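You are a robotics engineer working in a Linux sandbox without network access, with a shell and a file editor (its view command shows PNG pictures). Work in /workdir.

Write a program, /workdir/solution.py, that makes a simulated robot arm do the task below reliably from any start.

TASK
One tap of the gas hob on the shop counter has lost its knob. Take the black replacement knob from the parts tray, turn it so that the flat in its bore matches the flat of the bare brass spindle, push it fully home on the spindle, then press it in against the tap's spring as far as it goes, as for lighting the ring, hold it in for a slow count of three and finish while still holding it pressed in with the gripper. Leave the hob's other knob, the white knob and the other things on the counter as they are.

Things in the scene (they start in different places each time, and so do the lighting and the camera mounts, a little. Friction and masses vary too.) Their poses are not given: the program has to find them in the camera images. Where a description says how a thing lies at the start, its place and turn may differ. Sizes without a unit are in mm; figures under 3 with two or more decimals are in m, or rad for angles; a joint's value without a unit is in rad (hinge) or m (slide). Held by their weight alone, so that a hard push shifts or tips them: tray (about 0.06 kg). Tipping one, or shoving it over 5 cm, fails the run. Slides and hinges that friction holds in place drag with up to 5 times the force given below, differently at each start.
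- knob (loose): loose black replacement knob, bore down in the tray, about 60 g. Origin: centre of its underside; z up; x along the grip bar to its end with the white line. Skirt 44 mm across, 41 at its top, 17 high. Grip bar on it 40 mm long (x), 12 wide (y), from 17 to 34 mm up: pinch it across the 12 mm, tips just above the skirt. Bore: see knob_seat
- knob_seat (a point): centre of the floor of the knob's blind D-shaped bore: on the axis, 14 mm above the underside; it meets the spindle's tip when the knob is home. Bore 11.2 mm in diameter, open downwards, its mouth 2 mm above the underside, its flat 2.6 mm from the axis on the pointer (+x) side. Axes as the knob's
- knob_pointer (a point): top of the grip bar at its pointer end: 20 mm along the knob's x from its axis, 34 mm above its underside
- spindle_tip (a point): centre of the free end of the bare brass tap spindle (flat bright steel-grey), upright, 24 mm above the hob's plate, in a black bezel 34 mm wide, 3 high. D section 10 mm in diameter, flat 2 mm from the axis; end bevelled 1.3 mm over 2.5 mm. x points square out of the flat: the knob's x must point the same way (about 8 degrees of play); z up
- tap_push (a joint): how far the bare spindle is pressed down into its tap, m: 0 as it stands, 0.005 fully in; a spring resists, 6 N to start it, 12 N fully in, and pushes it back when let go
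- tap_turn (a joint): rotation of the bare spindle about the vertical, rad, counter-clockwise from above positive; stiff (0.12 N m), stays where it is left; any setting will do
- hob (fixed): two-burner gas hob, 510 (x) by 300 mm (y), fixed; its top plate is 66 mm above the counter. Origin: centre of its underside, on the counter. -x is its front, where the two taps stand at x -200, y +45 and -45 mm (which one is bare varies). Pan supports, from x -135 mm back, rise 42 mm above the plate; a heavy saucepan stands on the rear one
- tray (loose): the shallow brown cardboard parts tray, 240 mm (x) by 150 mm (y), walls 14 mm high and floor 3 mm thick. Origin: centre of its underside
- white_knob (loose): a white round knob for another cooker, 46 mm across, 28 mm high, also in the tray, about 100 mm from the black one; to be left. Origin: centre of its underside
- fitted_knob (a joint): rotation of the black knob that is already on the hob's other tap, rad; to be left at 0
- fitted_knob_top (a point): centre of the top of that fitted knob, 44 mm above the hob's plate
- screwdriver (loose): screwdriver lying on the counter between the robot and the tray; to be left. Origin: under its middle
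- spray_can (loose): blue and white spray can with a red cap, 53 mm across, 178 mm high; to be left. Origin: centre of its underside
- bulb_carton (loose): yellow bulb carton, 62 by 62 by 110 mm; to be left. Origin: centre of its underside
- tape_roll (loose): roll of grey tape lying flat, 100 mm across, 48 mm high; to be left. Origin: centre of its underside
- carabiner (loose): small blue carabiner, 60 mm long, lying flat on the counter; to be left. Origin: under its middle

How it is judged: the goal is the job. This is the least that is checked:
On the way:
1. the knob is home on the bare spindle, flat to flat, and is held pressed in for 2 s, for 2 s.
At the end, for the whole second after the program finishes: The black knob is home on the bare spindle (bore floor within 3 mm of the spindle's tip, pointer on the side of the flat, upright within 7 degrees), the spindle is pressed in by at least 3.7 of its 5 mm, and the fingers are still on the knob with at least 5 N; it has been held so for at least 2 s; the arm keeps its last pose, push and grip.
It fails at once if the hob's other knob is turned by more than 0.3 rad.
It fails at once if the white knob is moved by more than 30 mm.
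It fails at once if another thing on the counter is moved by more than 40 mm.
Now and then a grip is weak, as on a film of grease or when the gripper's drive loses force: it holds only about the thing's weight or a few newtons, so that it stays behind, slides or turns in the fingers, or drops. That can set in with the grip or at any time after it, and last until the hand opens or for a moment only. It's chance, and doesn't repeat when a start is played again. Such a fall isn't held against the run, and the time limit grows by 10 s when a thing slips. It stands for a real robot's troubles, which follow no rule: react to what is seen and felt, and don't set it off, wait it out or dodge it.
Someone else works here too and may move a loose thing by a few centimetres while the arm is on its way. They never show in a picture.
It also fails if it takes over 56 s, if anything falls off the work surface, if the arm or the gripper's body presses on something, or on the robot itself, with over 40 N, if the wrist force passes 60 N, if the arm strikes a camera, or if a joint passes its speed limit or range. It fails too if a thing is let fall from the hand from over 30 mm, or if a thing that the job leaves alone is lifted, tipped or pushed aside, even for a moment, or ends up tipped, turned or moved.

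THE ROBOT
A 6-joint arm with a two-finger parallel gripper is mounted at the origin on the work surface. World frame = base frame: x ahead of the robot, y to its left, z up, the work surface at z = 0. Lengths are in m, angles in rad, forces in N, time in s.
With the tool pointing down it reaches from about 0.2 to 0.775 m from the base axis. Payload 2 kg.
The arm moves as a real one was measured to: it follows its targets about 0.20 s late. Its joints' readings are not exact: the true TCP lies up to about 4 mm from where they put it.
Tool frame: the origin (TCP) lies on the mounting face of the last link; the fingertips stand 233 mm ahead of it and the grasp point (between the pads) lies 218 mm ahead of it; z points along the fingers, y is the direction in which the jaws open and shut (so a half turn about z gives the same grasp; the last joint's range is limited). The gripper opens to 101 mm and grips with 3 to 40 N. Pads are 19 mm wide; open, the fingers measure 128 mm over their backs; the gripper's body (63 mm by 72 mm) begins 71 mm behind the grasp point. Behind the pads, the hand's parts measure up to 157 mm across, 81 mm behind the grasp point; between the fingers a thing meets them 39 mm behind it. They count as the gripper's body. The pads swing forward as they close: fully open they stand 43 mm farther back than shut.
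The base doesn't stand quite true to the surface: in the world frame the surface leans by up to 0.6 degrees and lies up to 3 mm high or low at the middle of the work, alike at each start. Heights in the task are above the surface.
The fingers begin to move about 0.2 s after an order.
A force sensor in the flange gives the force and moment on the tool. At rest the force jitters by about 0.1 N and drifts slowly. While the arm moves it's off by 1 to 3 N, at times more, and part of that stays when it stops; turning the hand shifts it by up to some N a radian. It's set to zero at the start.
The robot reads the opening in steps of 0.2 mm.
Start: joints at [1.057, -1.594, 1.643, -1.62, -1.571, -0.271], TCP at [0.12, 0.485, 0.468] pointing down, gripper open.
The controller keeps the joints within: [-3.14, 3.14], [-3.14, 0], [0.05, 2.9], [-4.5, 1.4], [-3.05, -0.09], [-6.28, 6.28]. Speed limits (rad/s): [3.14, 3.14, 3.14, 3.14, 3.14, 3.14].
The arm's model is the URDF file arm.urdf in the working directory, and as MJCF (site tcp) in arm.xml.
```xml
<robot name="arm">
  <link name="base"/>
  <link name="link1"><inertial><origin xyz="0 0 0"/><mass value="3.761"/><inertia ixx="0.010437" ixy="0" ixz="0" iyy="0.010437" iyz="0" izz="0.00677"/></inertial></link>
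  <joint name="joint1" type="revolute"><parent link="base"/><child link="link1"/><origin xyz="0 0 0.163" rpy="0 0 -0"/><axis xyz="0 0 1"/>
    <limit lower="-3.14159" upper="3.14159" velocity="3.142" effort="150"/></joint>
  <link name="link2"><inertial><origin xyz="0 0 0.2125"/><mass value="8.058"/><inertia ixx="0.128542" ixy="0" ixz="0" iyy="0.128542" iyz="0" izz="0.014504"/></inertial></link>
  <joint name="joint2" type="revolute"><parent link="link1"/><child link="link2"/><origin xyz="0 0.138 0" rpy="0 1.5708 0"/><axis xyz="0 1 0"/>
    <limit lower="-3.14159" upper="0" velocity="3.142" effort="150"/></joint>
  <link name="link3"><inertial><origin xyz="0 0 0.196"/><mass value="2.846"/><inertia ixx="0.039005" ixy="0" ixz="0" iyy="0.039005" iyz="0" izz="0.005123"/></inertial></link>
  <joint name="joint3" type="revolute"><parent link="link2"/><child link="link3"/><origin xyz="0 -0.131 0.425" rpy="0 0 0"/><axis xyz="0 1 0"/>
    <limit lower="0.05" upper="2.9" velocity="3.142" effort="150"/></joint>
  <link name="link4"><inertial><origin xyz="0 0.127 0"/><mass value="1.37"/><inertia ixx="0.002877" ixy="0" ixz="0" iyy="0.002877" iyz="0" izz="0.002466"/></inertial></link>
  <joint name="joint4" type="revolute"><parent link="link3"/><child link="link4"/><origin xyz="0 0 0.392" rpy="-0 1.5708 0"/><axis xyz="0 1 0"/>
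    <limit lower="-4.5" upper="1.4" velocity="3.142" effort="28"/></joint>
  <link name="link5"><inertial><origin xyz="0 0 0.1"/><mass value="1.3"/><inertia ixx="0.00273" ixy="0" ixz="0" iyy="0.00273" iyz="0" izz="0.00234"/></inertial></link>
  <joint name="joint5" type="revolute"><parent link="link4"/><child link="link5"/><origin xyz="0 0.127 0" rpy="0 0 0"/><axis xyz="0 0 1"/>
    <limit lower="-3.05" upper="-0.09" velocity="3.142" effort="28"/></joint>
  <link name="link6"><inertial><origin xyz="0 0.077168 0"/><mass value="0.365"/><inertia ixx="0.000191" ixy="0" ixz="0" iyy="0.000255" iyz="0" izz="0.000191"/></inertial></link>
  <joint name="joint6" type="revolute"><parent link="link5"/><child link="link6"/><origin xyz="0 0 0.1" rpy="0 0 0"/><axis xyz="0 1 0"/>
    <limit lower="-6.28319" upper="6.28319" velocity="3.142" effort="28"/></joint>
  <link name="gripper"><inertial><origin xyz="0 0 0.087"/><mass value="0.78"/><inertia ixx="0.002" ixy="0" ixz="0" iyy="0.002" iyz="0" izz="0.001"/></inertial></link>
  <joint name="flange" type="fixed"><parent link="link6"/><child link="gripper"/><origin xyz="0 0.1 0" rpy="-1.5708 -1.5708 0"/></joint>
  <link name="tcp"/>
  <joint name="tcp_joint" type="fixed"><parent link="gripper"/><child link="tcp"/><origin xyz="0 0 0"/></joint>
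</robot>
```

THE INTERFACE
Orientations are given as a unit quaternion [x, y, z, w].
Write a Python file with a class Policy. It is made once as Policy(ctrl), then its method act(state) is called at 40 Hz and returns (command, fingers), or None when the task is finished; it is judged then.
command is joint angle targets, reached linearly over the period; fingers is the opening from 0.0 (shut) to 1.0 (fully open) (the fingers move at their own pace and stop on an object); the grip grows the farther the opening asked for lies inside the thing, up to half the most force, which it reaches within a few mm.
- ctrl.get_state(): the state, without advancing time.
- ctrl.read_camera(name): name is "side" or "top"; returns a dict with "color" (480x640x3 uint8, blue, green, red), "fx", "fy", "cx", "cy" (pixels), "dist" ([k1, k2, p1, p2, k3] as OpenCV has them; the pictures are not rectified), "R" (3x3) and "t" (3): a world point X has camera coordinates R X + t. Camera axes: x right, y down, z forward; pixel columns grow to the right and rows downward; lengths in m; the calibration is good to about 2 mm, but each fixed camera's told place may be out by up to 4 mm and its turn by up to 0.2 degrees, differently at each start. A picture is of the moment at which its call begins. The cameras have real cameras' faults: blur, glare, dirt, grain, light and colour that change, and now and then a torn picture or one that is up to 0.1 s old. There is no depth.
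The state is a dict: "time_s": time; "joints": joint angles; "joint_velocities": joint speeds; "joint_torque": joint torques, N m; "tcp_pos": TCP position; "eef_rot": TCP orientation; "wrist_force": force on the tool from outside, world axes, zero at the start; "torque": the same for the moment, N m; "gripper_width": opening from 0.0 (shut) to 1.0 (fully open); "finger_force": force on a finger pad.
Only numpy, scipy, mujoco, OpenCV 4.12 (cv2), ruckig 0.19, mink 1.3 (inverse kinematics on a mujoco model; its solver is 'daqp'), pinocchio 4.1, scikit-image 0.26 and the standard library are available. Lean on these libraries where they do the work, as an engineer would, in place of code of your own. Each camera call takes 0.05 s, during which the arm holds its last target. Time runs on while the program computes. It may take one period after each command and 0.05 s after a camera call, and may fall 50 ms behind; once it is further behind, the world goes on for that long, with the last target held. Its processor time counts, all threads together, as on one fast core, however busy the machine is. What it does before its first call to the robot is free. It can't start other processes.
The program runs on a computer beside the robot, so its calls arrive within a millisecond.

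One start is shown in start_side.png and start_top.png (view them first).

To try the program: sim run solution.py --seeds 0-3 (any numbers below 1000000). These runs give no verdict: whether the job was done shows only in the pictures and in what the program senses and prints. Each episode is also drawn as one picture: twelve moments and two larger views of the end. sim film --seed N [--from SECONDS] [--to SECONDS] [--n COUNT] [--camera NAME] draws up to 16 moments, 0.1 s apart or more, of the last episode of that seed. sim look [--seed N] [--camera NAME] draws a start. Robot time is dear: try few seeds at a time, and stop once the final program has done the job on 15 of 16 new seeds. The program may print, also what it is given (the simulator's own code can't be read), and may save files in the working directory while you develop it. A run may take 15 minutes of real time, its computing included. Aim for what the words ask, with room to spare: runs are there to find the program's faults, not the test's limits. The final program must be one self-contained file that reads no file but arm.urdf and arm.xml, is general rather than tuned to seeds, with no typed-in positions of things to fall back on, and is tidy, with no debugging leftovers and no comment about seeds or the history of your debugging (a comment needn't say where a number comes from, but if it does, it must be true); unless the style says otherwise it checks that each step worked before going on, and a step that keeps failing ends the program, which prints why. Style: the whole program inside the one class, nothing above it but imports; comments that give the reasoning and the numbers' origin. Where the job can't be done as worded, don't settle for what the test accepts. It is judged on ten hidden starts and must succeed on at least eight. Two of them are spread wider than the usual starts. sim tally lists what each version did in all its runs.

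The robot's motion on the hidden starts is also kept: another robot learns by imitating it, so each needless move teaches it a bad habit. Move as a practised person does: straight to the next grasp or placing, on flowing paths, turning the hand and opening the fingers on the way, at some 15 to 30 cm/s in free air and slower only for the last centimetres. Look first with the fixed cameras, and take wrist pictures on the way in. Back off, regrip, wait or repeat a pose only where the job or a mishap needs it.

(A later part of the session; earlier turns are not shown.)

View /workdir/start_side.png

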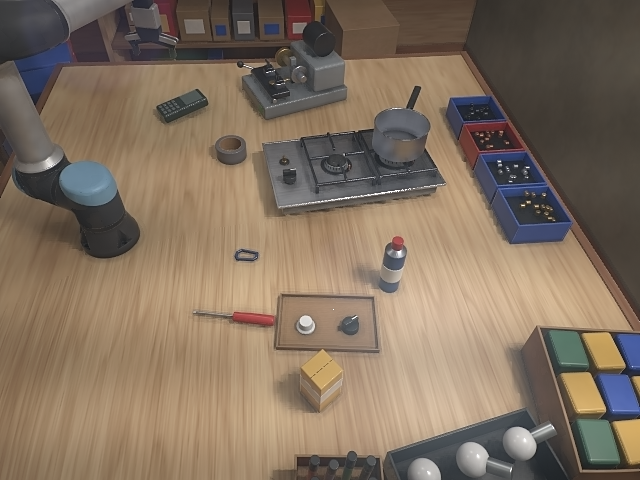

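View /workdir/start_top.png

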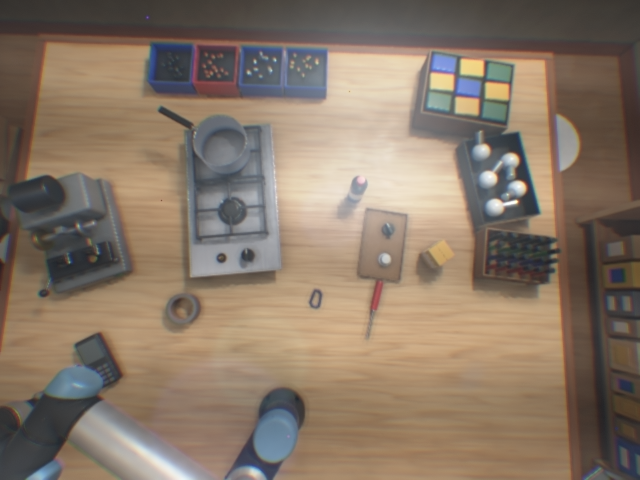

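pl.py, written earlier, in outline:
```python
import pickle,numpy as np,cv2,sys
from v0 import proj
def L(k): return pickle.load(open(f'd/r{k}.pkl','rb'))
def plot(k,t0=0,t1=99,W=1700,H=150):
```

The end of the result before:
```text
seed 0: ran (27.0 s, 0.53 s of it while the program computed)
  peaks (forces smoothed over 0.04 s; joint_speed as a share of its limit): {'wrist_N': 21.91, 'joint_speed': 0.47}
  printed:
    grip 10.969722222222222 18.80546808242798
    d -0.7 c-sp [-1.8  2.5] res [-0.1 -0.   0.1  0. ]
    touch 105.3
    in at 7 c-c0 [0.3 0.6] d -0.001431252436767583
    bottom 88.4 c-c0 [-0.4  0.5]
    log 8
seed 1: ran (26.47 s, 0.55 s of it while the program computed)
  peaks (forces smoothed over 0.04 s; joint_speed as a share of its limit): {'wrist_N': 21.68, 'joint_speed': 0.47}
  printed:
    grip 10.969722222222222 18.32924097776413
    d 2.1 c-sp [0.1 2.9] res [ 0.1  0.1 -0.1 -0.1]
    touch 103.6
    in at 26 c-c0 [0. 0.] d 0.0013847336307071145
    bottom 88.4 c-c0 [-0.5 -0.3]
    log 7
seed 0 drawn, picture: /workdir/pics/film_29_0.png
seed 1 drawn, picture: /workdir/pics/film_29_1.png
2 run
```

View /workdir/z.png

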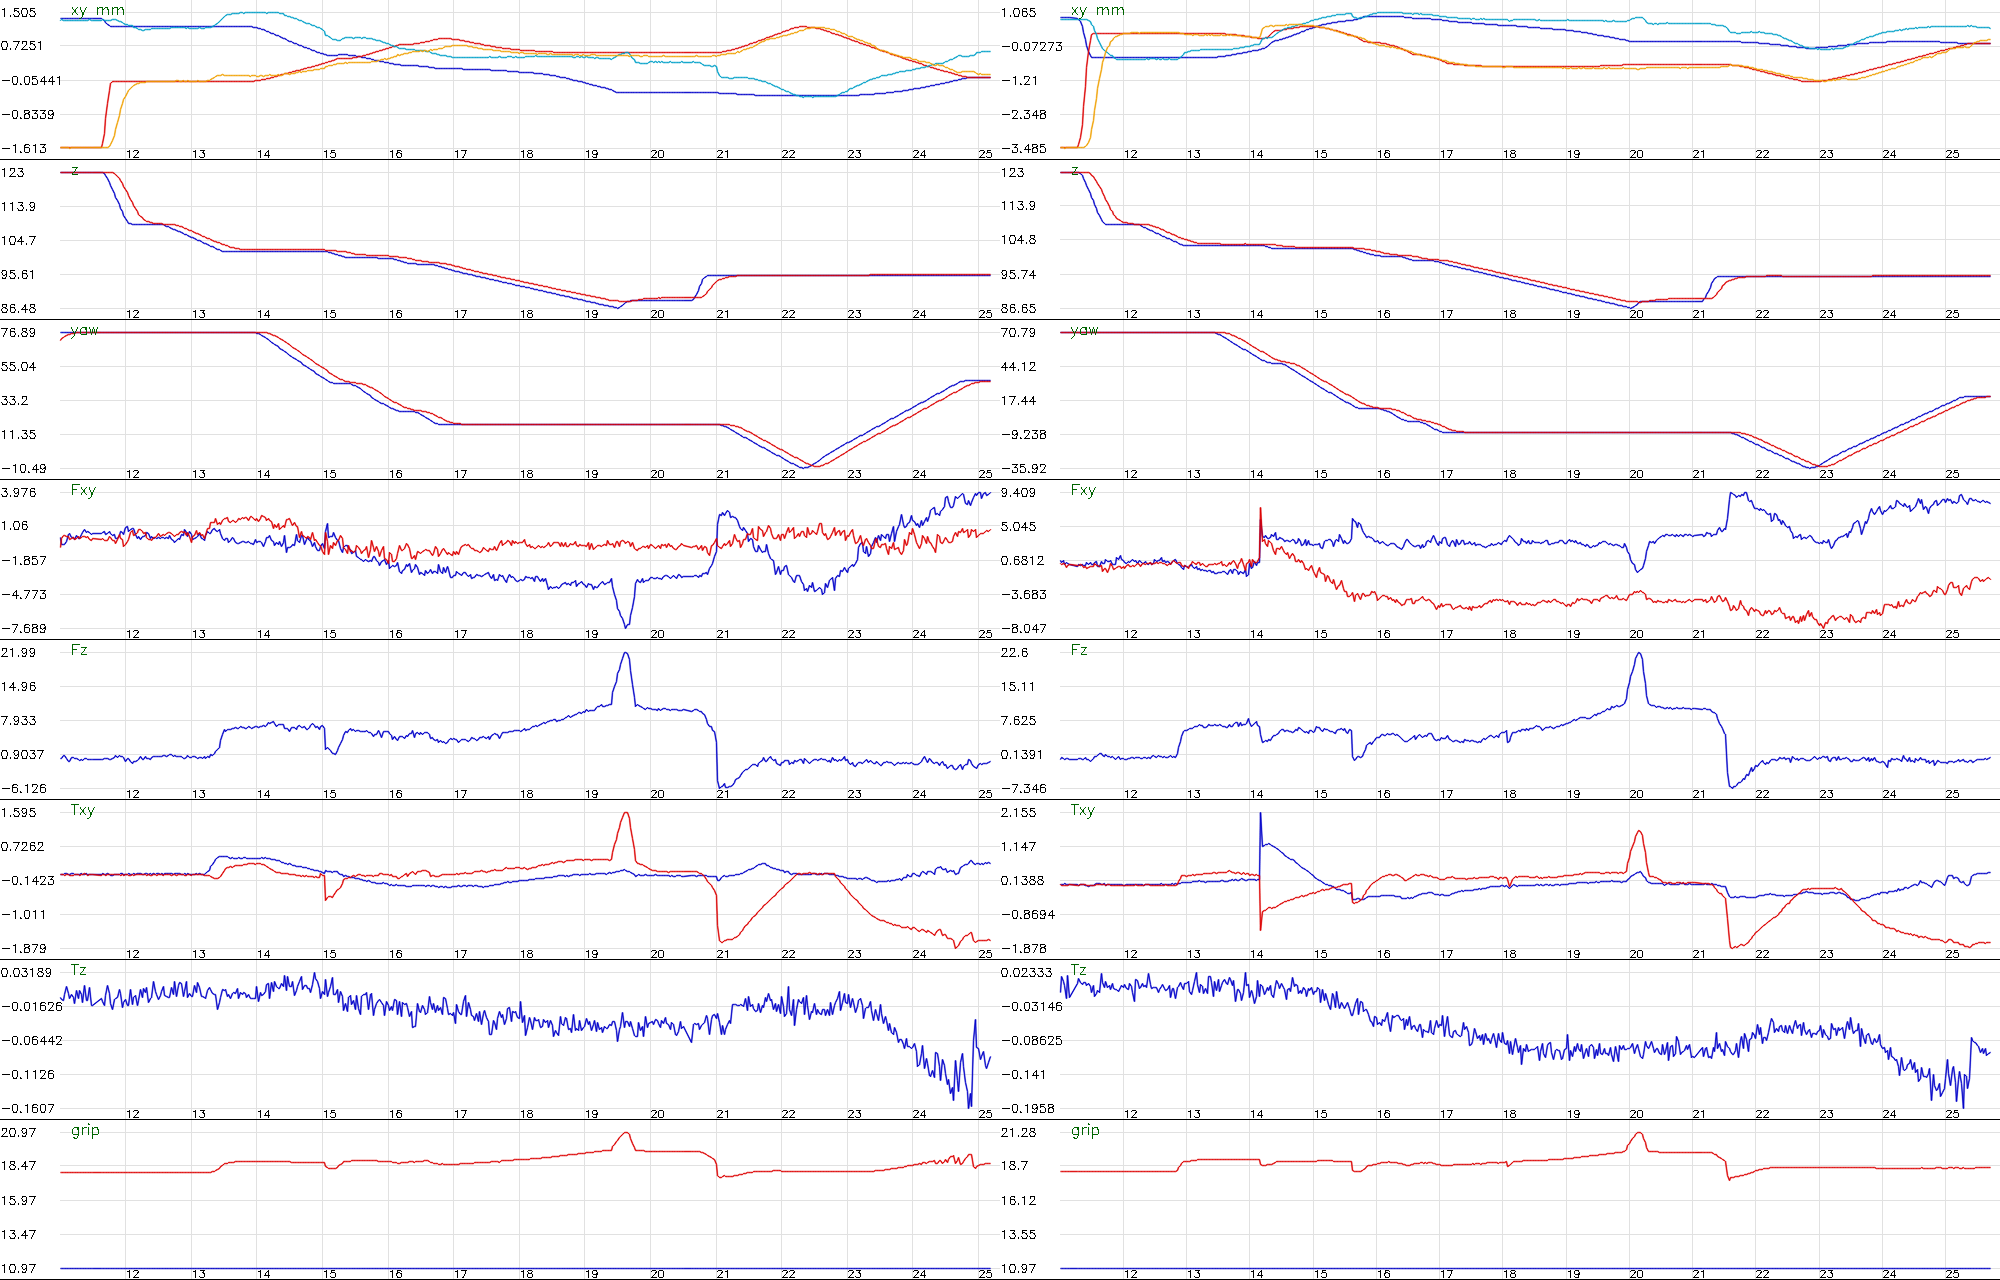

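```bash
cd /workdir; cat > solution.py <<'E'
from collections import deque

import cv2
import mink
import mujoco
import numpy as np
import ruckig


class Policy:
    """Fits the black knob on the bare tap spindle and holds it pressed in.

    The fixed cameras find the knob and the tap. They are a few mm out, more than the bore forgives, so
    the held knob is lined up with the tap in one and the same side picture, where those errors cancel.
    The spindle is only 3 pixels wide, so its flat is found by feel.

    The job is one generator that yields once per control period. The hand always points down; its pose
    is (x, y, height of the shut fingertips, yaw). Units are m, rad, N and s.
    """

    class Failed(Exception):
        """A step that cannot be completed; ends the program."""

    class Dropped(Exception):
        """The knob is no longer between the fingers."""

    DT = 0.025
    # Sizes from the task description.
    FINGER = 0.233          # flange to fingertips
    STROKE = 0.101          # full opening
    PLATE = 0.066           # hob plate above the counter
    TRAY_FLOOR = 0.003
    MOUTH_ON_TIP = 0.022    # knob's underside above the plate as the bore meets the spindle: 24 - 2 mm
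    BORE = 0.012            # travel from there to home: 14 - 2 mm
    TAP_TRAVEL = 0.005
    # Fingertips above the knob's underside: 1 mm clear of the 17 mm skirt, plus 1 mm because the counter
    # was felt to be that much off. So close, the tips take over the push if the pads slip.
    PINCH = 0.0178
    # The counter falls to the left by this slope, as felt by touch in trials; it is alike at each start.
    LEAN = -0.004
    OPENING = 0.034         # 11 mm either side of the bar, yet the hand stays slim among the clutter
    CELL = 0.003            # grid of the plan views, about one pixel

    def __init__(self, ctrl):
        cv2.setNumThreads(1)
        self.ctrl = ctrl
        model = mujoco.MjModel.from_xml_path("arm.xml")
        self.arm = mink.Configuration(model)
        self.ik_task = mink.FrameTask("tcp", "site", 1.0, 1.0)
        self.ik_limits = [mink.ConfigurationLimit(model)]

        # Place, height and yaw have a trajectory generator each, so that their moves overlap and flow.
        self.axes, self.time_left = {}, {}
        for name, count, acceleration, jerk in (("xy", 2, 0.7, 5.0), ("z", 1, 0.7, 6.0), ("yaw", 1, 6.0, 60.0)):
            plan = ruckig.InputParameter(count)
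            plan.max_acceleration, plan.max_jerk = [acceleration] * count, [jerk] * count
            plan.synchronization = ruckig.Synchronization.Phase
            self.axes[name] = ruckig.Ruckig(count, self.DT), plan, ruckig.OutputParameter(count)

        # The plan views cover the arm's reach ahead of the base.
        self.xs = np.arange(0.15, 0.85, self.CELL)
        self.ys = np.arange(-0.65, 0.55, self.CELL)

        def disc(radius, z):
            a = np.linspace(0, 2 * np.pi, 28, endpoint=False)
            return np.c_[radius * np.cos(a), radius * np.sin(a), np.full(28, z)] / 1000

        def box(x0, x1, half, z0, z1):
            return np.array([[x, y, z] for x in (x0, x1) for y in (-half, half) for z in (z0, z1)]) / 1000

        # Shapes are convex parts in mm, painted in order. Knob: skirt, its top, bar, its top, white line.
        # Tap: bezel, brass collar, spindle. The line's and the collar's sizes are read off the pictures.
        self.knob_shape = [np.vstack([disc(22, 0), disc(20.5, 17)]), disc(20.5, 17),
                           box(-20, 20, 6, 17, 34), box(-20, 20, 6, 34, 34), box(3, 20, 1.5, 34, 34)]
        self.tap_shape = [np.vstack([disc(17, 0), disc(17, 3)]), np.vstack([disc(8, 3), disc(8, 5)]),
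                          np.vstack([disc(4, 5), disc(4, 24)])]

        self.readings = deque(maxlen=8)
        self.fingers = 1.0
        self.script = None

    def act(self, state):
        self.state = state
        self.readings.append(np.r_[state["wrist_force"], state["torque"]])
        if self.script is None:
            self.start_motion()
            self.script = self.job()
        try:
            next(self.script)
        except StopIteration:
            return None
        except self.Failed as why:
            print(f"Stopped: {why}.")
            return None
        return self.step_motion(), self.fingers

    # ------------------------------------------------------------------ the job

    def job(self):
        knob = self.survey()
        for _ in range(4):
            try:
                knob = yield from self.pick(knob)
                yield from self.carry()
                yield from self.put_on_spindle()
                yield from self.match_flats()
                yield from self.press_and_hold()
                print("The knob is home on the spindle and held pressed in.")
                return
            except self.Dropped:
                print("The knob is not in the fingers; looking for it.")
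                knob = yield from self.find_again()
        raise self.Failed("the knob keeps slipping out of the fingers")

    def survey(self):
        """Finds the tap, the can and the knob; returns the knob's pose as the side camera has it."""
        for _ in range(3):
            cams = self.picture("side", 3), self.picture("top", 3)
            taps = self.find_tap(cams)
            knobs = self.find_knob(cams) if taps else None
            if knobs:
                break
        else:
            raise self.Failed(f"cannot see the {'black knob' if taps else 'bare tap'}")
        self.first_picture, self.first_knob = cams[0], knobs[0]
        self.knob_picture = cams[0]
        self.tap = taps[0]
        # The two cameras' errors are independent, so their mean is the best guess for the arm.
        self.tap_guess = (taps[0][:2] + taps[1][:2]) / 2
        self.side_error = (knobs[0][:2] - knobs[1][:2]) / 2
        across = (self.fitted - self.tap_guess) * np.sign(self.fitted[1] - self.tap_guess[1])
        self.hob_yaw = np.arctan2(-across[0], across[1])
        self.can = self.find_can(cams)
        return knobs[0]

    def pick(self, knob):
        """Pinches the knob's bar, following the knob if someone has moved it meanwhile."""
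        self.fingers = self.OPENING / self.STROKE
        for _ in range(4):
            xy = knob[:2] - self.side_error
            # The jaws take the bar either way round; use the one nearer to the wrist's mid-range.
            yaw = self.wrap(knob[3] + 0.3, np.pi) - 0.3
            grip_z = knob[2] + self.PINCH + self.LEAN * (xy[1] + 0.3)
            yield from self.travel(xy, yaw, grip_z + 0.03, knob[2] + 0.11)
            if (yield from self.lower_onto(knob, grip_z)):
                break
            print("The knob is not where it was; looking again.")
            knob = yield from self.find_again()
        else:
            raise self.Failed("cannot get the fingers around the knob")

        yield from self.grip()
        self.pointer_turn = np.pi * np.round((knob[3] - yaw) / np.pi)
        # Hand height at which the bore's mouth will meet the spindle's tip.
        self.meet_z = (self.measured()[2] - knob[2] + self.PLATE + self.MOUTH_ON_TIP
                       + self.LEAN * (self.tap_guess[1] - xy[1]))
        return knob

    def lower_onto(self, knob, grip_z):
        """Brings the open fingers down; False if the knob has moved or the tips land on something."""
        # The first look leaves room to swerve; the second is the last before the fingers hide the knob.
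        for look_height, speed in ((0.13, 0.15), (0.075, 0.1)):
            while self.measured()[2] > knob[2] + look_height:
                yield
            # A torn picture can mislead, so only two in a row count.
            if not (self.still_there(knob) or self.still_there(knob)):
                return False
            self.move("z", grip_z, speed)
            yield
        self.tare()
        while self.measured()[2] > grip_z + 0.001 or self.time_left["z"] > 0:
            if self.commanded()[2] < grip_z + 0.03:
                self.move("z", grip_z, 0.04) if self.axes["z"][1].max_velocity[0] > 0.04 else None
            if self.felt()[2] > 8:
                return False
            yield
        return True

    def grip(self):
        """Shuts the fingers on the bar, and takes a fresh hold if the grip comes out weak."""
        for _ in range(3):
            self.fingers = 0.0
            until = self.state["time_s"] + 0.9
            while self.state["time_s"] < until and self.state["finger_force"] < 14:
                yield
            yield from self.wait(0.1)
            self.check_held()
            if self.firm():
                return
            print("The grip is weak; taking a fresh hold.")
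            yield from self.let_go()
        raise self.Failed("cannot get a firm grip on the knob")

    def let_go(self):
        self.fingers = self.OPENING / self.STROKE
        yield from self.wait(0.5)

    def firm(self):
        """A sound grip on the 12 mm bar reads 18 N at 11 mm."""
        return self.state["finger_force"] > 10 and self.state["gripper_width"] * self.STROKE < 0.015

    def check_held(self):
        if self.state["gripper_width"] * self.STROKE < 0.007:
            raise self.Dropped

    def holding(self, steps):
        """Runs the steps while watching that the knob stays in the fingers."""
        for _ in steps:
            self.check_held()
            yield

    def carry(self):
        # A tap at rest has its flat roughly where the fitted knob points, so that is the first try.
        yaw = self.commanded()[3]
        yaw += self.wrap(self.hob_yaw - self.pointer_turn - yaw)
        yield from self.holding(self.travel(self.tap_guess, yaw, self.meet_z + 0.018, self.meet_z + 0.018))

    def put_on_spindle(self):
        """Gets the bore most of the way down the spindle."""
        first_yaw = self.axes["yaw"][1].target_position[0]
        # The soft bevel leads the bore on with the flats up to about 50 degrees apart. Should the first
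        # try stall, the later ones start from one side and turn through the whole circle.
        tries = deque([(0.0, 0.6), (1.2, -5.8), (-1.2, 5.8)])
        views, height_fixes = [], 0
        while tries:
            start, sweep = tries[0]
            yaw = self.commanded()[3]
            yield from self.holding(self.line_up(first_yaw + start, views))
            outcome = yield from self.feed(sweep, len(views) > 1)
            if outcome == "on":
                return
            print(f"The knob did not go on ({outcome}); lining up again.")
            if outcome == "met early" and height_fixes < 3:
                height_fixes += 1
                views.clear()
            else:
                tries.popleft()
            self.move("xy", self.commanded()[:2], 0.05)
            self.move("yaw", self.commanded()[3], 1.0)
            self.move("z", self.meet_z + 0.018, 0.06)
            while self.measured()[2] < self.meet_z + 0.004:
                self.check_held()
                yield
        raise self.Failed("the knob will not go onto the spindle")

    def line_up(self, yaw, views):
        """Hovers where the side camera sees both knob and bezel, then centres the bore over the spindle."""
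        self.move("yaw", yaw, 1.5)
        yield from self.arrive(0.3)
        hand = self.measured()
        self.tare()
        height = self.PLATE + self.MOUTH_ON_TIP + hand[2] - self.meet_z
        for _ in range(3):
            knob, misfit = self.fit_held(self.picture("side", 3), np.r_[self.tap[:2], height, hand[3]])
            miss = knob[:2] - self.tap[:2]
            if misfit < 0.3 and np.linalg.norm(miss) < 0.025:
                break
            yield
        else:
            raise self.Failed("cannot see the held knob above the tap")
        # Each view says: spindle = hand - miss + (knob's offset along its bar). Views at different yaws
        # tell the offset; the last row keeps it at zero until they do.
        views.append((np.c_[np.eye(2), -self.heading(hand[3])], hand[:2] - miss))
        rows = np.vstack([v[0] for v in views] + [[0, 0, 0.1]])
        self.offset = np.linalg.lstsq(rows, np.r_[np.hstack([v[1] for v in views]), 0], rcond=None)[0][2]
        self.move("xy", hand[:2] - miss, 0.05)
        self.move("z", self.meet_z + 0.003, 0.04)
        yield
        while self.commanded()[2] > self.meet_z + 0.005 or self.time_left["xy"] > 0:
            yield

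    def feed(self, sweep, searching):
        """Lowers the knob under a light push, turning it by up to `sweep` while it is held up."""
        start_yaw = self.commanded()[3]
        touched, held_up, self.turn_way = False, 0.0, 0
        while True:
            self.check_held()
            hand, felt = self.measured(), self.felt()
            depth = self.meet_z - hand[2]
            # Bevel, spring and a slip in the pads together give less than this while the bore is outside.
            if depth > 0.008:
                return "on"
            if felt[2] > 3 and not touched:
                touched = True
                self.touch_depth = depth
                # The knob hangs lower than thought, which the side camera took for a sideways shift.
                if depth < -0.0012:
                    self.meet_z = hand[2] + 0.0005
                    return "met early"
            # Just over the spring's 6 N preload the spindle itself is the compliance, and it jumps into
            # the bore as soon as it can.
            self.drive("z", np.clip((felt[2] - 7.5) * 0.0025, -0.012, 0.006))
            held_up = held_up + self.DT if felt[2] > 5 else 0.0
            if held_up > 0.3 and not self.turn_way:
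                # A bore caught on the bevel is twisted towards the flat.
                self.turn_way = np.sign(sweep if searching else self.felt(8)[3])
            turn = 0.8 * self.turn_way if felt[2] > 3 else 0.0
            turned = abs(self.commanded()[3] - start_yaw)
            if turned > abs(sweep):
                return "held up"
            self.drive("yaw", turn)
            self.comply(felt, turn)
            yield

    def comply(self, felt, turn=0.0, along=True):
        """Gives way to sideways force, and turns about the knob's axis rather than the hand's."""
        ahead = self.heading(self.commanded()[3])
        force = felt[:2] if along else felt[:2] - ahead * (felt[:2] @ ahead)
        # The hand is about 4 N/mm stiff sideways; with its 0.2 s lag a higher gain would ring.
        velocity = 0.0006 * force * max(1 - 0.4 / (np.linalg.norm(force) + 1e-9), 0)
        self.drive("xy", velocity + self.offset * turn * np.array([ahead[1], -ahead[0]]))

    def match_flats(self):
        """Turns the knob to the middle of its play.

        The bore also goes on askew, wedged. Turned off the middle either way, a corner of the spindle
        shoves the bore's flat towards the pointer, so the middle lies halfway between equal shoves.
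        """
        self.move("z", self.meet_z - self.BORE + 0.002, 0.012)
        self.drive("yaw", 0.0)
        while self.measured()[2] > self.meet_z - self.BORE + 0.003 and self.time_left["z"] > 0:
            self.comply(self.felt())
            yield
        for _ in self.wait(0.25):
            self.comply(self.felt())
            yield
        self.trace = []
        way = self.turn_way or np.sign(self.felt(8)[3])
        mid = self.commanded()[3]
        for way, lim in ((way, 0.8), (-way, 0.8), (way, 0.0)):
            while (self.commanded()[3] - mid) * way < lim:
                felt = self.felt()
                yaw = self.measured()[3]
                self.trace.append([yaw - self.hob_yaw, felt[:2] @ self.heading(yaw + self.pointer_turn), felt[:2] @ self.heading(yaw + np.pi / 2), felt[2], felt[3], way])
                self.drive("yaw", 0.7 * way)
                self.comply(felt, 0.7 * way, along=False)
                yield
        self.drive("yaw", 0.0)

    def press_and_hold(self):
        """Pushes the knob home and the tap to its stop, and holds it there for a slow three."""
        held, deadline = 0.0, self.state["time_s"] + 14
        while held < 3.2:
            if self.state["time_s"] > deadline:
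                raise self.Failed("cannot hold the tap pressed fully in")
            self.check_held()
            if not self.firm():
                print("The grip has weakened; taking a fresh hold.")
                self.drive("xy", [0.0, 0.0])
                self.move("z", self.meet_z - self.BORE, 0.02)
                yield from self.arrive(0.1)
                yield from self.let_go()
                yield from self.grip()
                held = 0.0
            felt = self.felt()
            depth = self.meet_z - self.measured()[2]
            # 18 N is well beyond the spring's 12 N, so only the stop can bear it. The stop is stiff, about
            # 10 N/mm, hence the slow approach to it and the low gain against it.
            lack = 18 - felt[2]
            speed = 0.008 if felt[2] < 8.5 else np.clip(0.0004 * lack, -0.003, 0.003) * (abs(lack) > 1.5)
            self.drive("z", -speed)
            self.comply(felt)
            if felt[2] > 15 and depth < self.BORE + self.TAP_TRAVEL - 0.004:
                raise self.Failed("the knob has jammed short of home")
            held = held + self.DT if felt[2] > 14.5 else 0.0
            yield

    def find_again(self):
        """Stops, lifts the hand out of the side camera's way and finds the knob nearby."""
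        near = self.measured()[:2]
        self.drive("xy", [0.0, 0.0])
        self.drive("yaw", 0.0)
        self.fingers = self.OPENING / self.STROKE
        self.move("z", max(self.commanded()[2], 0.2 if self.on_hob(near, 0.06) else 0.13), 0.2)
        yield from self.arrive(0.2)
        for _ in range(3):
            cam = self.picture("side", 3)
            knob = self.find_loose_knob(cam, near)
            if knob is not None:
                self.knob_picture = cam
                return knob
            yield from self.wait(0.3)
        raise self.Failed("cannot see the knob standing upright near where it was lost")

    # ------------------------------------------------------------------ motion and touch

    @staticmethod
    def wrap(angle, period=2 * np.pi):
        return (angle + period / 2) % period - period / 2

    @staticmethod
    def heading(yaw):
        return np.array([np.cos(yaw), np.sin(yaw)])

    def commanded(self):
        return np.hstack([plan.current_position for _, plan, _ in self.axes.values()])

    def measured(self):
        rot = mink.SO3(np.roll(self.state["eef_rot"], 1)).as_matrix()
        yaw = self.commanded()[3]
        yaw += self.wrap(np.arctan2(rot[1, 0], rot[0, 0]) - yaw)
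        return np.r_[self.state["tcp_pos"] + self.FINGER * rot[:, 2], yaw]

    def tare(self):
        self.zero = np.mean(self.readings, 0)

    def felt(self, count=2):
        """Force on the knob and the twist about the vertical, since the last tare.

        Sideways force is taken from the moments: with the long lever of the hand they are far steadier
        than the force channels, which shift as the hand turns.
        """
        wrench = np.mean(list(self.readings)[-count:], 0) - self.zero
        lever = self.FINGER + 0.012
        return np.array([-wrench[4] / lever, wrench[3] / lever, wrench[2], wrench[5]])

    def start_motion(self):
        self.arm.update(np.array(self.state["joints"]))
        pose = self.measured()
        for name, value in (("xy", pose[:2]), ("z", pose[2:3]), ("yaw", pose[3:])):
            self.axes[name][1].current_position = value.tolist()
            self.move(name, value, 0.1)

    def move(self, axis, target, speed):
        plan = self.axes[axis][1]
        way = np.abs(np.atleast_1d(target) - plan.current_position) + 1e-9
        plan.control_interface = ruckig.ControlInterface.Position
        plan.target_position, plan.target_velocity = np.atleast_1d(target).tolist(), [0.0] * len(way)
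        plan.max_velocity = (speed * np.maximum(way / np.linalg.norm(way), 0.3)).tolist()
        self.time_left[axis] = np.inf

    def drive(self, axis, velocity):
        plan = self.axes[axis][1]
        plan.control_interface = ruckig.ControlInterface.Velocity
        plan.target_velocity = np.atleast_1d(velocity).astype(float).tolist()

    def step_motion(self):
        for name, (generator, plan, out) in self.axes.items():
            generator.update(plan, out)
            out.pass_to_input(plan)
            self.time_left[name] = max(out.trajectory.duration - out.time, 0.0)
        x, y, z, yaw = self.commanded()
        down = mink.SO3.from_z_radians(yaw) @ mink.SO3.from_x_radians(np.pi)
        self.ik_task.set_target(mink.SE3.from_rotation_and_translation(down, np.array([x, y, z + self.FINGER])))
        for _ in range(2):
            velocity = mink.solve_ik(self.arm, [self.ik_task], self.DT, "daqp", 1e-6, limits=self.ik_limits)
            self.arm.integrate_inplace(velocity, self.DT)
        return self.arm.q

    def wait(self, seconds):
        until = self.state["time_s"] + seconds
        while self.state["time_s"] < until:
            yield

    def arrive(self, settle):
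        while max(self.time_left.values()) > 0:
            yield
        yield from self.wait(settle)

    def travel(self, xy, yaw, end_z, low_z):
        """Up, across and down in one curve; returns once the way down has begun."""
        here = self.commanded()
        way = xy - here[:2]
        length = np.linalg.norm(way)
        to_can = self.can - here[:2]
        can_gap = np.linalg.norm(to_can - way * np.clip(to_can @ way / (length ** 2 + 1e-9), 0, 1))
        # Heights at which a knob below the fingertips clears by 2 cm the 178 mm can, or else the 110 mm
        # of the fitted knob, the pan supports and the carton.
        clear_z = 0.218 if can_gap < 0.11 else 0.15
        if length < 0.08:
            clear_z = min(clear_z, low_z)
        if here[2] < clear_z:
            self.move("z", clear_z, 0.25)
            while self.commanded()[2] < clear_z - 0.08:
                yield
        self.move("xy", xy, 0.3)
        self.move("yaw", yaw, np.clip(abs(yaw - here[3]) / (length / 0.3 + 0.1), 0.1, 1.5))
        sinking = False
        while self.time_left["xy"] > 0.35 or self.time_left["yaw"] > 0.35:
            if not sinking and here[2] > clear_z and self.time_left["xy"] < 0.35 + (here[2] - clear_z) / 0.15:
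                self.move("z", end_z, 0.15)
                sinking = True
            yield
        self.move("z", end_z, 0.15)

    # ------------------------------------------------------------------ vision: finding things

    def picture(self, name, count):
        """The median of several frames, which removes grain and a torn or stale frame."""
        frames = [self.ctrl.read_camera(name) for _ in range(count)]
        image = np.sort([f["color"] for f in frames], 0)[count // 2]
        return dict(frames[0], name=name, image=image.astype(np.float32))

    @staticmethod
    def project(cam, points):
        p = points @ cam["R"].T + cam["t"]
        x, y = p[..., 0] / p[..., 2], p[..., 1] / p[..., 2]
        k1, k2, p1, p2, k3 = cam["dist"]
        r2 = x * x + y * y
        radial = 1 + r2 * (k1 + r2 * (k2 + r2 * k3))
        u = x * radial + 2 * p1 * x * y + p2 * (r2 + 2 * x * x)
        v = y * radial + 2 * p2 * x * y + p1 * (r2 + 2 * y * y)
        return np.stack([u * cam["fx"] + cam["cx"], v * cam["fy"] + cam["cy"]], -1)

    def grid(self):
        return np.stack(np.meshgrid(self.xs, self.ys, indexing="ij"), -1)

    def plan_view(self, cam, z):
        """The picture laid on the plane at height z, as logarithms so that contrasts ignore the lighting."""
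        uv = self.project(cam, np.insert(self.grid(), 2, z, -1)).astype(np.float32)
        return np.log(cv2.remap(cam["image"], uv, None, cv2.INTER_LINEAR, borderMode=cv2.BORDER_REPLICATE) + 8)

    def ring(self, inner, outer, sectors=1):
        """Averaging kernels for the sectors of a ring."""
        a = np.arange(-int(outer / self.CELL), int(outer / self.CELL) + 1) * self.CELL
        radius = np.hypot(a[:, None], a[None])
        sector = np.floor(np.arctan2(a[:, None], a[None]) / (2 * np.pi) * sectors) % sectors
        masks = [((radius >= inner) & (radius < outer) & (sector == k)).astype(np.float32) for k in range(sectors)]
        return [m / m.sum() for m in masks]

    def dark_spots(self, view, radius=0.018, inner=0.028, outer=0.037):
        """How much darker a disc is than even the dimmest sectors around it; the default fits a knob."""
        around = np.sort([cv2.filter2D(view, -1, k) for k in self.ring(inner, outer, 8)], 0)
        score = around[:3].mean(0) - cv2.filter2D(view, -1, self.ring(0, radius)[0])
        # Widened by a cell, as the two cameras disagree by about that.
        return (score + cv2.dilate(score, np.ones((3, 3)))) / 2

    def best_within(self, score, inner, outer):
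        return cv2.dilate(score, (self.ring(inner, outer)[0] > 0).astype(np.uint8))

    def peak(self, score):
        i, j = np.unravel_index(np.argmax(score), score.shape)
        return np.array([self.xs[i], self.ys[j]]), score[i, j]

    def distances(self, xy):
        return np.linalg.norm(self.grid() - xy, axis=-1)

    def on_hob(self, xy, margin=0.0):
        """The 510 by 300 mm plate has its taps 55 mm behind the middle of its front edge."""
        from_taps = xy - (self.tap_guess + self.fitted) / 2
        along, across = from_taps @ self.heading(self.hob_yaw), from_taps @ self.heading(self.hob_yaw + np.pi / 2)
        return (abs(along - 0.2) < 0.255 + margin) & (abs(across) < 0.15 + margin)

    def find_tap(self, cams):
        """A dark bezel with a brass middle, 90 mm from the fitted knob; its pose in each camera."""
        bezel, fitted = [], []
        for cam in cams:
            view = self.plan_view(cam, self.PLATE + 0.004)
            yellow = view[..., 2] - view[..., 0]
            middle, plate = (cv2.filter2D(yellow, -1, self.ring(*r)[0]) for r in ((0, 0.008), (0.021, 0.030)))
            bezel.append(self.dark_spots(view.mean(2), 0.015, 0.021, 0.030) + np.clip(middle - plate, -0.3, 0.3))
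            fitted.append(self.dark_spots(self.plan_view(cam, self.PLATE + 0.025).mean(2)))
        # Only what really is at that height falls on the same cell in both views.
        bezel, fitted = np.minimum(*bezel), np.minimum(*fitted)
        xy, score = self.peak(bezel + 0.5 * np.minimum(self.best_within(fitted, 0.082, 0.098), 0.4))
        if score < 0.35:
            return None
        self.fitted = self.peak(np.where(abs(self.distances(xy) - 0.09) < 0.01, fitted, -1))[0]
        poses = []
        for cam in cams:
            pose = self.fit(cam, self.tap_shape[:1], [*xy, self.PLATE, 0], 3, 0.026, 0.005)[0]
            poses.append(self.fit(cam, self.tap_shape, pose, 4, 0.026, 0.005)[0])
        return poses

    def find_knob(self, cams):
        """A dark disc with the white knob about 100 mm off; its pose in each camera."""
        views = [self.plan_view(cam, 0.018).mean(2) for cam in cams]
        # Means, not minima: the carton may hide part of the knob from the side camera.
        black = np.mean([np.minimum(self.dark_spots(v), 0.7) for v in views], 0)
        white = np.mean([self.dark_spots(-v, 0.016) for v in views], 0)
        score = black + np.minimum(self.best_within(white, 0.06, 0.14), 0.25)
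        xy, score = self.peak(np.where(self.distances(self.fitted) > 0.15, score, -1))
        if score < 0.3:
            return None
        (side, side_misfit), (top, _) = (self.fit_knob(cam, xy, self.TRAY_FLOOR) for cam in cams)
        if side_misfit > 0.25 or np.linalg.norm(side[:2] - top[:2]) > 0.02:
            return top, top
        return side, top

    def find_can(self, cams):
        """The can's cap is the only red thing at its height."""
        views = [self.plan_view(cam, 0.17) for cam in cams]
        return self.peak(np.minimum(*[cv2.blur(v[..., 2] - v[..., 1], (5, 5)) for v in views]))[0]

    def find_loose_knob(self, cam, near):
        """The knob after a move or a fall, on the counter or the hob; None unless it is seen upright."""
        found = []
        for z, here in ((self.TRAY_FLOOR, ~self.on_hob(self.grid())), (self.PLATE, self.on_hob(self.grid()))):
            now, before = (self.dark_spots(self.plan_view(c, z + 0.015).mean(2)) for c in (cam, self.first_picture))
            # What was dark from the start is something else, except at the knob's own first place.
            score = now - np.maximum(before, 0) * (self.distances(self.first_knob[:2]) > 0.04)
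            xy, score = self.peak(np.where(here & (self.distances(near) < 0.14), score, -1))
            found.append((score, xy, z))
        score, xy, z = max(found, key=lambda f: f[0])
        if score < 0.15:
            return None
        knob, misfit = self.fit_knob(cam, xy, z)
        return knob if misfit < 0.25 else None

    def still_there(self, knob):
        """Compares the foot of the skirt, which the hand hides last, with the picture it was found in."""
        then, now = (self.fit(cam, self.knob_shape[:1], knob, 3, 0.034, 0.004, up_to=0.012)
                     for cam in (self.knob_picture, self.picture("side", 1)))
        self.look_log = (now[0] - then[0])[:2], then[1], now[1]
        return np.linalg.norm(now[0][:2] - then[0][:2]) < 0.004 and now[1] < then[1] + 0.25

    # ------------------------------------------------------------------ vision: fitting shapes

    def fit_knob(self, cam, xy, z):
        """Pose and misfit of a standing knob, trying pointer directions all round."""
        pose = self.fit(cam, self.knob_shape[:1], [*xy, z, 0], 3)[0]
        tries = [self.fit(cam, self.knob_shape, [*pose[:3], a], 1) for a in np.radians(range(-180, 180, 20))]
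        # The line must come out brighter than the bar it lies on.
        tries.sort(key=lambda t: t[1] + (t[2][5] < t[2][4]))
        return min((self.fit(cam, self.knob_shape, t[0], 4, turn=True)[:2] for t in tries[:2]), key=lambda t: t[1])

    def fit_held(self, cam, pose):
        """Pose and misfit of the held knob, from its skirt below the fingers, with the taps behind it."""
        behind = self.placed(self.tap_shape, self.tap)
        if self.fitted[1] > self.tap[1]:
            behind += self.placed(self.knob_shape[:1], [*self.fitted, self.PLATE + 0.01, 0])
        for _ in range(3):
            pose, misfit, _ = self.fit(cam, self.knob_shape[:3], pose, 3, 0.034, 0.004, behind=behind, up_to=0.017)
        return pose, misfit

    @staticmethod
    def placed(shape, pose):
        c, s = np.cos(pose[3]), np.sin(pose[3])
        return [part @ np.array([[c, s, 0], [-s, c, 0], [0, 0, 1]]) + pose[:3] for part in shape]

    def coverage(self, cam, parts, corner, size):
        """Share of each pixel of a patch taken by the background and by each part."""
        fine = 6
        uv = np.round(((self.project(cam, np.vstack(parts)) - corner + 0.5) * fine - 0.5) * 16).astype(np.int32)
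        labels = np.zeros((size * fine, size * fine), np.uint8)
        for k, part in enumerate(np.split(uv, np.cumsum([len(p) for p in parts])[:-1])):
            cv2.fillConvexPoly(labels, cv2.convexHull(part), k + 1, shift=4)
        layers = [cv2.resize(cv2.compare(labels, k, cv2.CMP_EQ), (size, size), interpolation=cv2.INTER_AREA)
                  for k in range(len(parts) + 1)]
        blur = {"side": 0.7, "top": 1.3}[cam["name"]]       # pixels; the top camera is the softer one
        return cv2.GaussianBlur(np.dstack(layers).astype(np.float32) / 255, (0, 0), blur).reshape(size * size, -1)

    def fit(self, cam, shape, pose, steps, reach=0.034, middle=0.016, turn=False, behind=(), up_to=None):
        """Shifts (and turns) a drawing of the shape until it matches the picture, to a fraction of a pixel.

        The patch compared spans `reach` around the axis at height `middle`, cut off above height `up_to`.
        Each part's shade is solved for, so the lighting does not matter. Returns the pose, the share of
        the patch's variance left unexplained, and the shades (background first).
        """
        pose = np.array(pose, float)
        centre = pose[:3] + [0, 0, middle]
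        half = int(reach * cam["fx"] / (cam["R"] @ centre + cam["t"])[2]) + 2
        size = 2 * half + 1
        pixel = np.round(self.project(cam, centre))
        # Green plus red: cardboard is dark in blue.
        patch = cv2.getRectSubPix(cam["image"], (size, size), tuple(pixel))[..., 1:].sum(2)
        seen = cv2.GaussianBlur(patch, (0, 0), 0.7).ravel().astype(float)
        ramp = np.mgrid[-half:half + 1, -half:half + 1].reshape(2, -1).T / half
        window = 1.0 * (np.hypot(*ramp.T) <= 1)
        if up_to is not None:
            window *= pixel[1] + ramp[:, 0] * half > self.project(cam, pose[:3] + [0, 0, up_to])[1]

        def draw(at):
            return self.coverage(cam, [*behind, *self.placed(shape, at)], pixel - half, size)

        nudges = np.diag([0.0008, 0.0008, 0, 0.07])[[0, 1, 3] if turn else [0, 1]]
        weight = window
        for step in range(steps + 1):
            cover = draw(pose)
            ground = cover[:, :1]
            # Extra terms: a gradient of the background, and glare that eats into the outline all round.
            basis = np.c_[cover, ground * ramp, ground * (1 - ground)]
            for _ in range(2):
                weighted = basis * weight[:, None]
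                solve = np.linalg.solve(weighted.T @ basis + 1e-3 * np.eye(basis.shape[1]), weighted.T)
                shade = solve @ seen
                rest = seen - basis @ shade
                # Shadows and clutter in the background count less.
                contrast = abs(shade[0] - shade[1 + len(behind)])
                weight = window / (1 + (ground[:, 0] * rest / (0.2 * contrast + 1)) ** 2)
            if step < steps:
                # Gauss-Newton step, leaving out what a change of shades could explain.
                slopes = np.array([(draw(pose + n) - draw(pose - n)) @ shade[:cover.shape[1]] / 2 for n in nudges]).T
                slopes -= basis @ (solve @ slopes)
                root = np.sqrt(weight)
                pose += np.clip(np.linalg.lstsq(slopes * root[:, None], rest * root, rcond=None)[0], -5, 5) @ nudges
        spread = window @ (seen - np.average(seen, weights=window)) ** 2
        return pose, window @ rest ** 2 / (spread + 1e-9), shade
E
cat > dbg.py <<'E'
    def still_there(s,k):
        r=super().still_there(k); l=s.look_log
        print('look t %.1f z %.0f'%(s.state['time_s'],s.measured()[2]*1e3),(l[0]*1e3).round(1),'%.2f %.2f'%l[1:],r); return r
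    def fit_held(s,c,p):
        r=super().fit_held(c,p); print('held t %.1f'%s.state['time_s'],((r[0]-s.tap)[:2]*1e3).round(1),'%.2f'%r[1]); s.aim=s.measured()[:2]-(r[0]-s.tap)[:2]; return r
    def match_flats(s):
        print('on t %.1f touch %.1f way %d'%(s.state['time_s'],getattr(s,'touch_depth',.099)*1e3,s.turn_way),'moved',((s.measured()[:2]-s.aim)*1e3).round(1))
        yield from super().match_flats(); s.notes['trace']=np.array(s.trace)
    def press_and_hold(s):
        yield from super().press_and_hold()
        m=s.measured(); print('END depth %.1f F %.1f yaw-hob %.0f'%((s.meet_z-m[2])*1e3,s.felt(8)[2],np.degrees(m[3]+s.pointer_turn-s.hob_yaw)),'moved',((m[:2]-s.aim)*1e3).round(1),'tap',s.tap_guess.round(3),'knob',s.first_knob.round(3),'can',s.can.round(2))
E
cat > go.sh <<'E'
cat solution.py dev_tail.py dbg.py $2 > dev.py; sim run dev.py --seeds $1 | grep -v drawn
E
cat > tr.py <<'E'
from pl import *
def tr(k):
    t=L(k)['notes']['trace']; o=[]
    for col,lo,hi in((1,-6,10),(2,-8,8),(3,-8,8),(4,-.15,.15)):
        im=np.full((220,480,3),255,np.uint8); X=lambda a:(np.degrees(a)+80)*3; Y=lambda v:220-(v-lo)/(hi-lo)*220
        for a in range(-80,81,20): cv2.line(im,((a+80)*3,0),((a+80)*3,220),(220,220,220)); cv2.putText(im,str(a),((a+80)*3,215),0,.35,(0,0,0))
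        for v in np.linspace(lo,hi,9)[1:]: cv2.line(im,(0,int(Y(v))),(480,int(Y(v))),(220,220,220)); cv2.putText(im,'%.3g'%v,(0,int(Y(v))+10),0,.35,(0,0,0))
        for a,b in zip(t,t[1:]): cv2.line(im,(int(X(a[0])),int(Y(a[col]))),(int(X(b[0])),int(Y(b[col]))),(200,0,0) if a[5]>0 else (0,0,220),1,cv2.LINE_AA)
        cv2.circle(im,(int(X(t[0,0])),int(Y(t[0,col]))),4,(0,150,0)); cv2.putText(im,f'log {k}',(200,14),0,.5,(0,0,0)); o.append(im)
    return np.hstack(o)
cv2.imwrite('z.png',np.vstack([tr(int(k)) for k in sys.argv[1:]]))
E
sh go.sh 0-3; python tr.py 9 10 11 12
```

View /workdir/z.png

```text
seed 0: ran (22.57 s, 0.57 s of it while the program computed)
  peaks (forces smoothed over 0.04 s; joint_speed as a share of its limit): {'wrist_N': 18.4, 'joint_speed': 0.38}
  printed:
    look t 4.4 z 132 [-0.  -0.5] 0.14 0.14 True
    look t 4.8 z 75 [-0.2 -0.1] 0.14 0.12 True
    held t 8.7 [ 1.1 -1.7] 0.05
    on t 10.5 touch 99.0 way 0 moved [0.4 0.6]
    END depth 19.9 F 18.0 yaw-hob -5 moved [-0.1  1.2] tap [0.47  0.008] knob [ 0.384 -0.329  0.003 -0.425] can [ 0.76 -0.25]
    The knob is home on the spindle and held pressed in.
    log 12
seed 1: ran (22.48 s, 0.56 s of it while the program computed)
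  peaks (forces smoothed over 0.04 s; joint_speed as a share of its limit): {'wrist_N': 18.86, 'joint_speed': 0.29}
  printed:
    look t 4.5 z 132 [-0.6 -0.6] 0.05 0.04 True
    look t 5.0 z 75 [-0.6 -0.6] 0.05 0.05 True
    held t 9.0 [ 1.9 -2.6] 0.05
    on t 10.7 touch 99.0 way 0 moved [-0.  0.]
    END depth 17.4 F 17.9 yaw-hob 5 moved [0.5 0.6] tap [0.497 0.081] knob [ 0.551 -0.32   0.003  0.396] can [ 0.79 -0.25]
    The knob is home on the spindle and held pressed in.
    log 10
seed 2: ran (23.19 s, 0.57 s of it while the program computed)
  peaks (forces smoothed over 0.04 s; joint_speed as a share of its limit): {'wrist_N': 18.75, 'joint_speed': 0.4}
  printed:
    look t 4.7 z 132 [-0.1 -0.2] 0.09 0.10 True
    look t 5.1 z 75 [-0.  -0.2] 0.09 0.10 True
    held t 9.6 [ 1.4 -0.6] 0.02
    on t 11.4 touch 99.0 way 0 moved [0.1 0.3]
    END depth 17.2 F 17.6 yaw-hob 5 moved [-1.2  0.9] tap [0.457 0.104] knob [ 0.388 -0.422  0.003 -0.448] can [ 0.76 -0.26]
    The knob is home on the spindle and held pressed in.
    log 11
seed 3: ran (23.3 s, 0.57 s of it while the program computed)
  peaks (forces smoothed over 0.04 s; joint_speed as a share of its limit): {'wrist_N': 19.62, 'joint_speed': 0.29}
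  printed:
    look t 4.8 z 132 [-0.3 -0.6] 0.14 0.17 True
    look t 5.2 z 75 [-0.2 -0.4] 0.14 0.15 True
    held t 9.8 [ 3.8 -6.7] 0.08
    on t 11.5 touch 99.0 way 0 moved [-0.3  0.9]
    END depth 17.2 F 18.5 yaw-hob 5 moved [-0.2  1.8] tap [0.429 0.16 ] knob [ 0.593 -0.368  0.003  0.386] can [ 0.68 -0.26]
    The knob is home on the spindle and held pressed in.
    log 9
4 run
```

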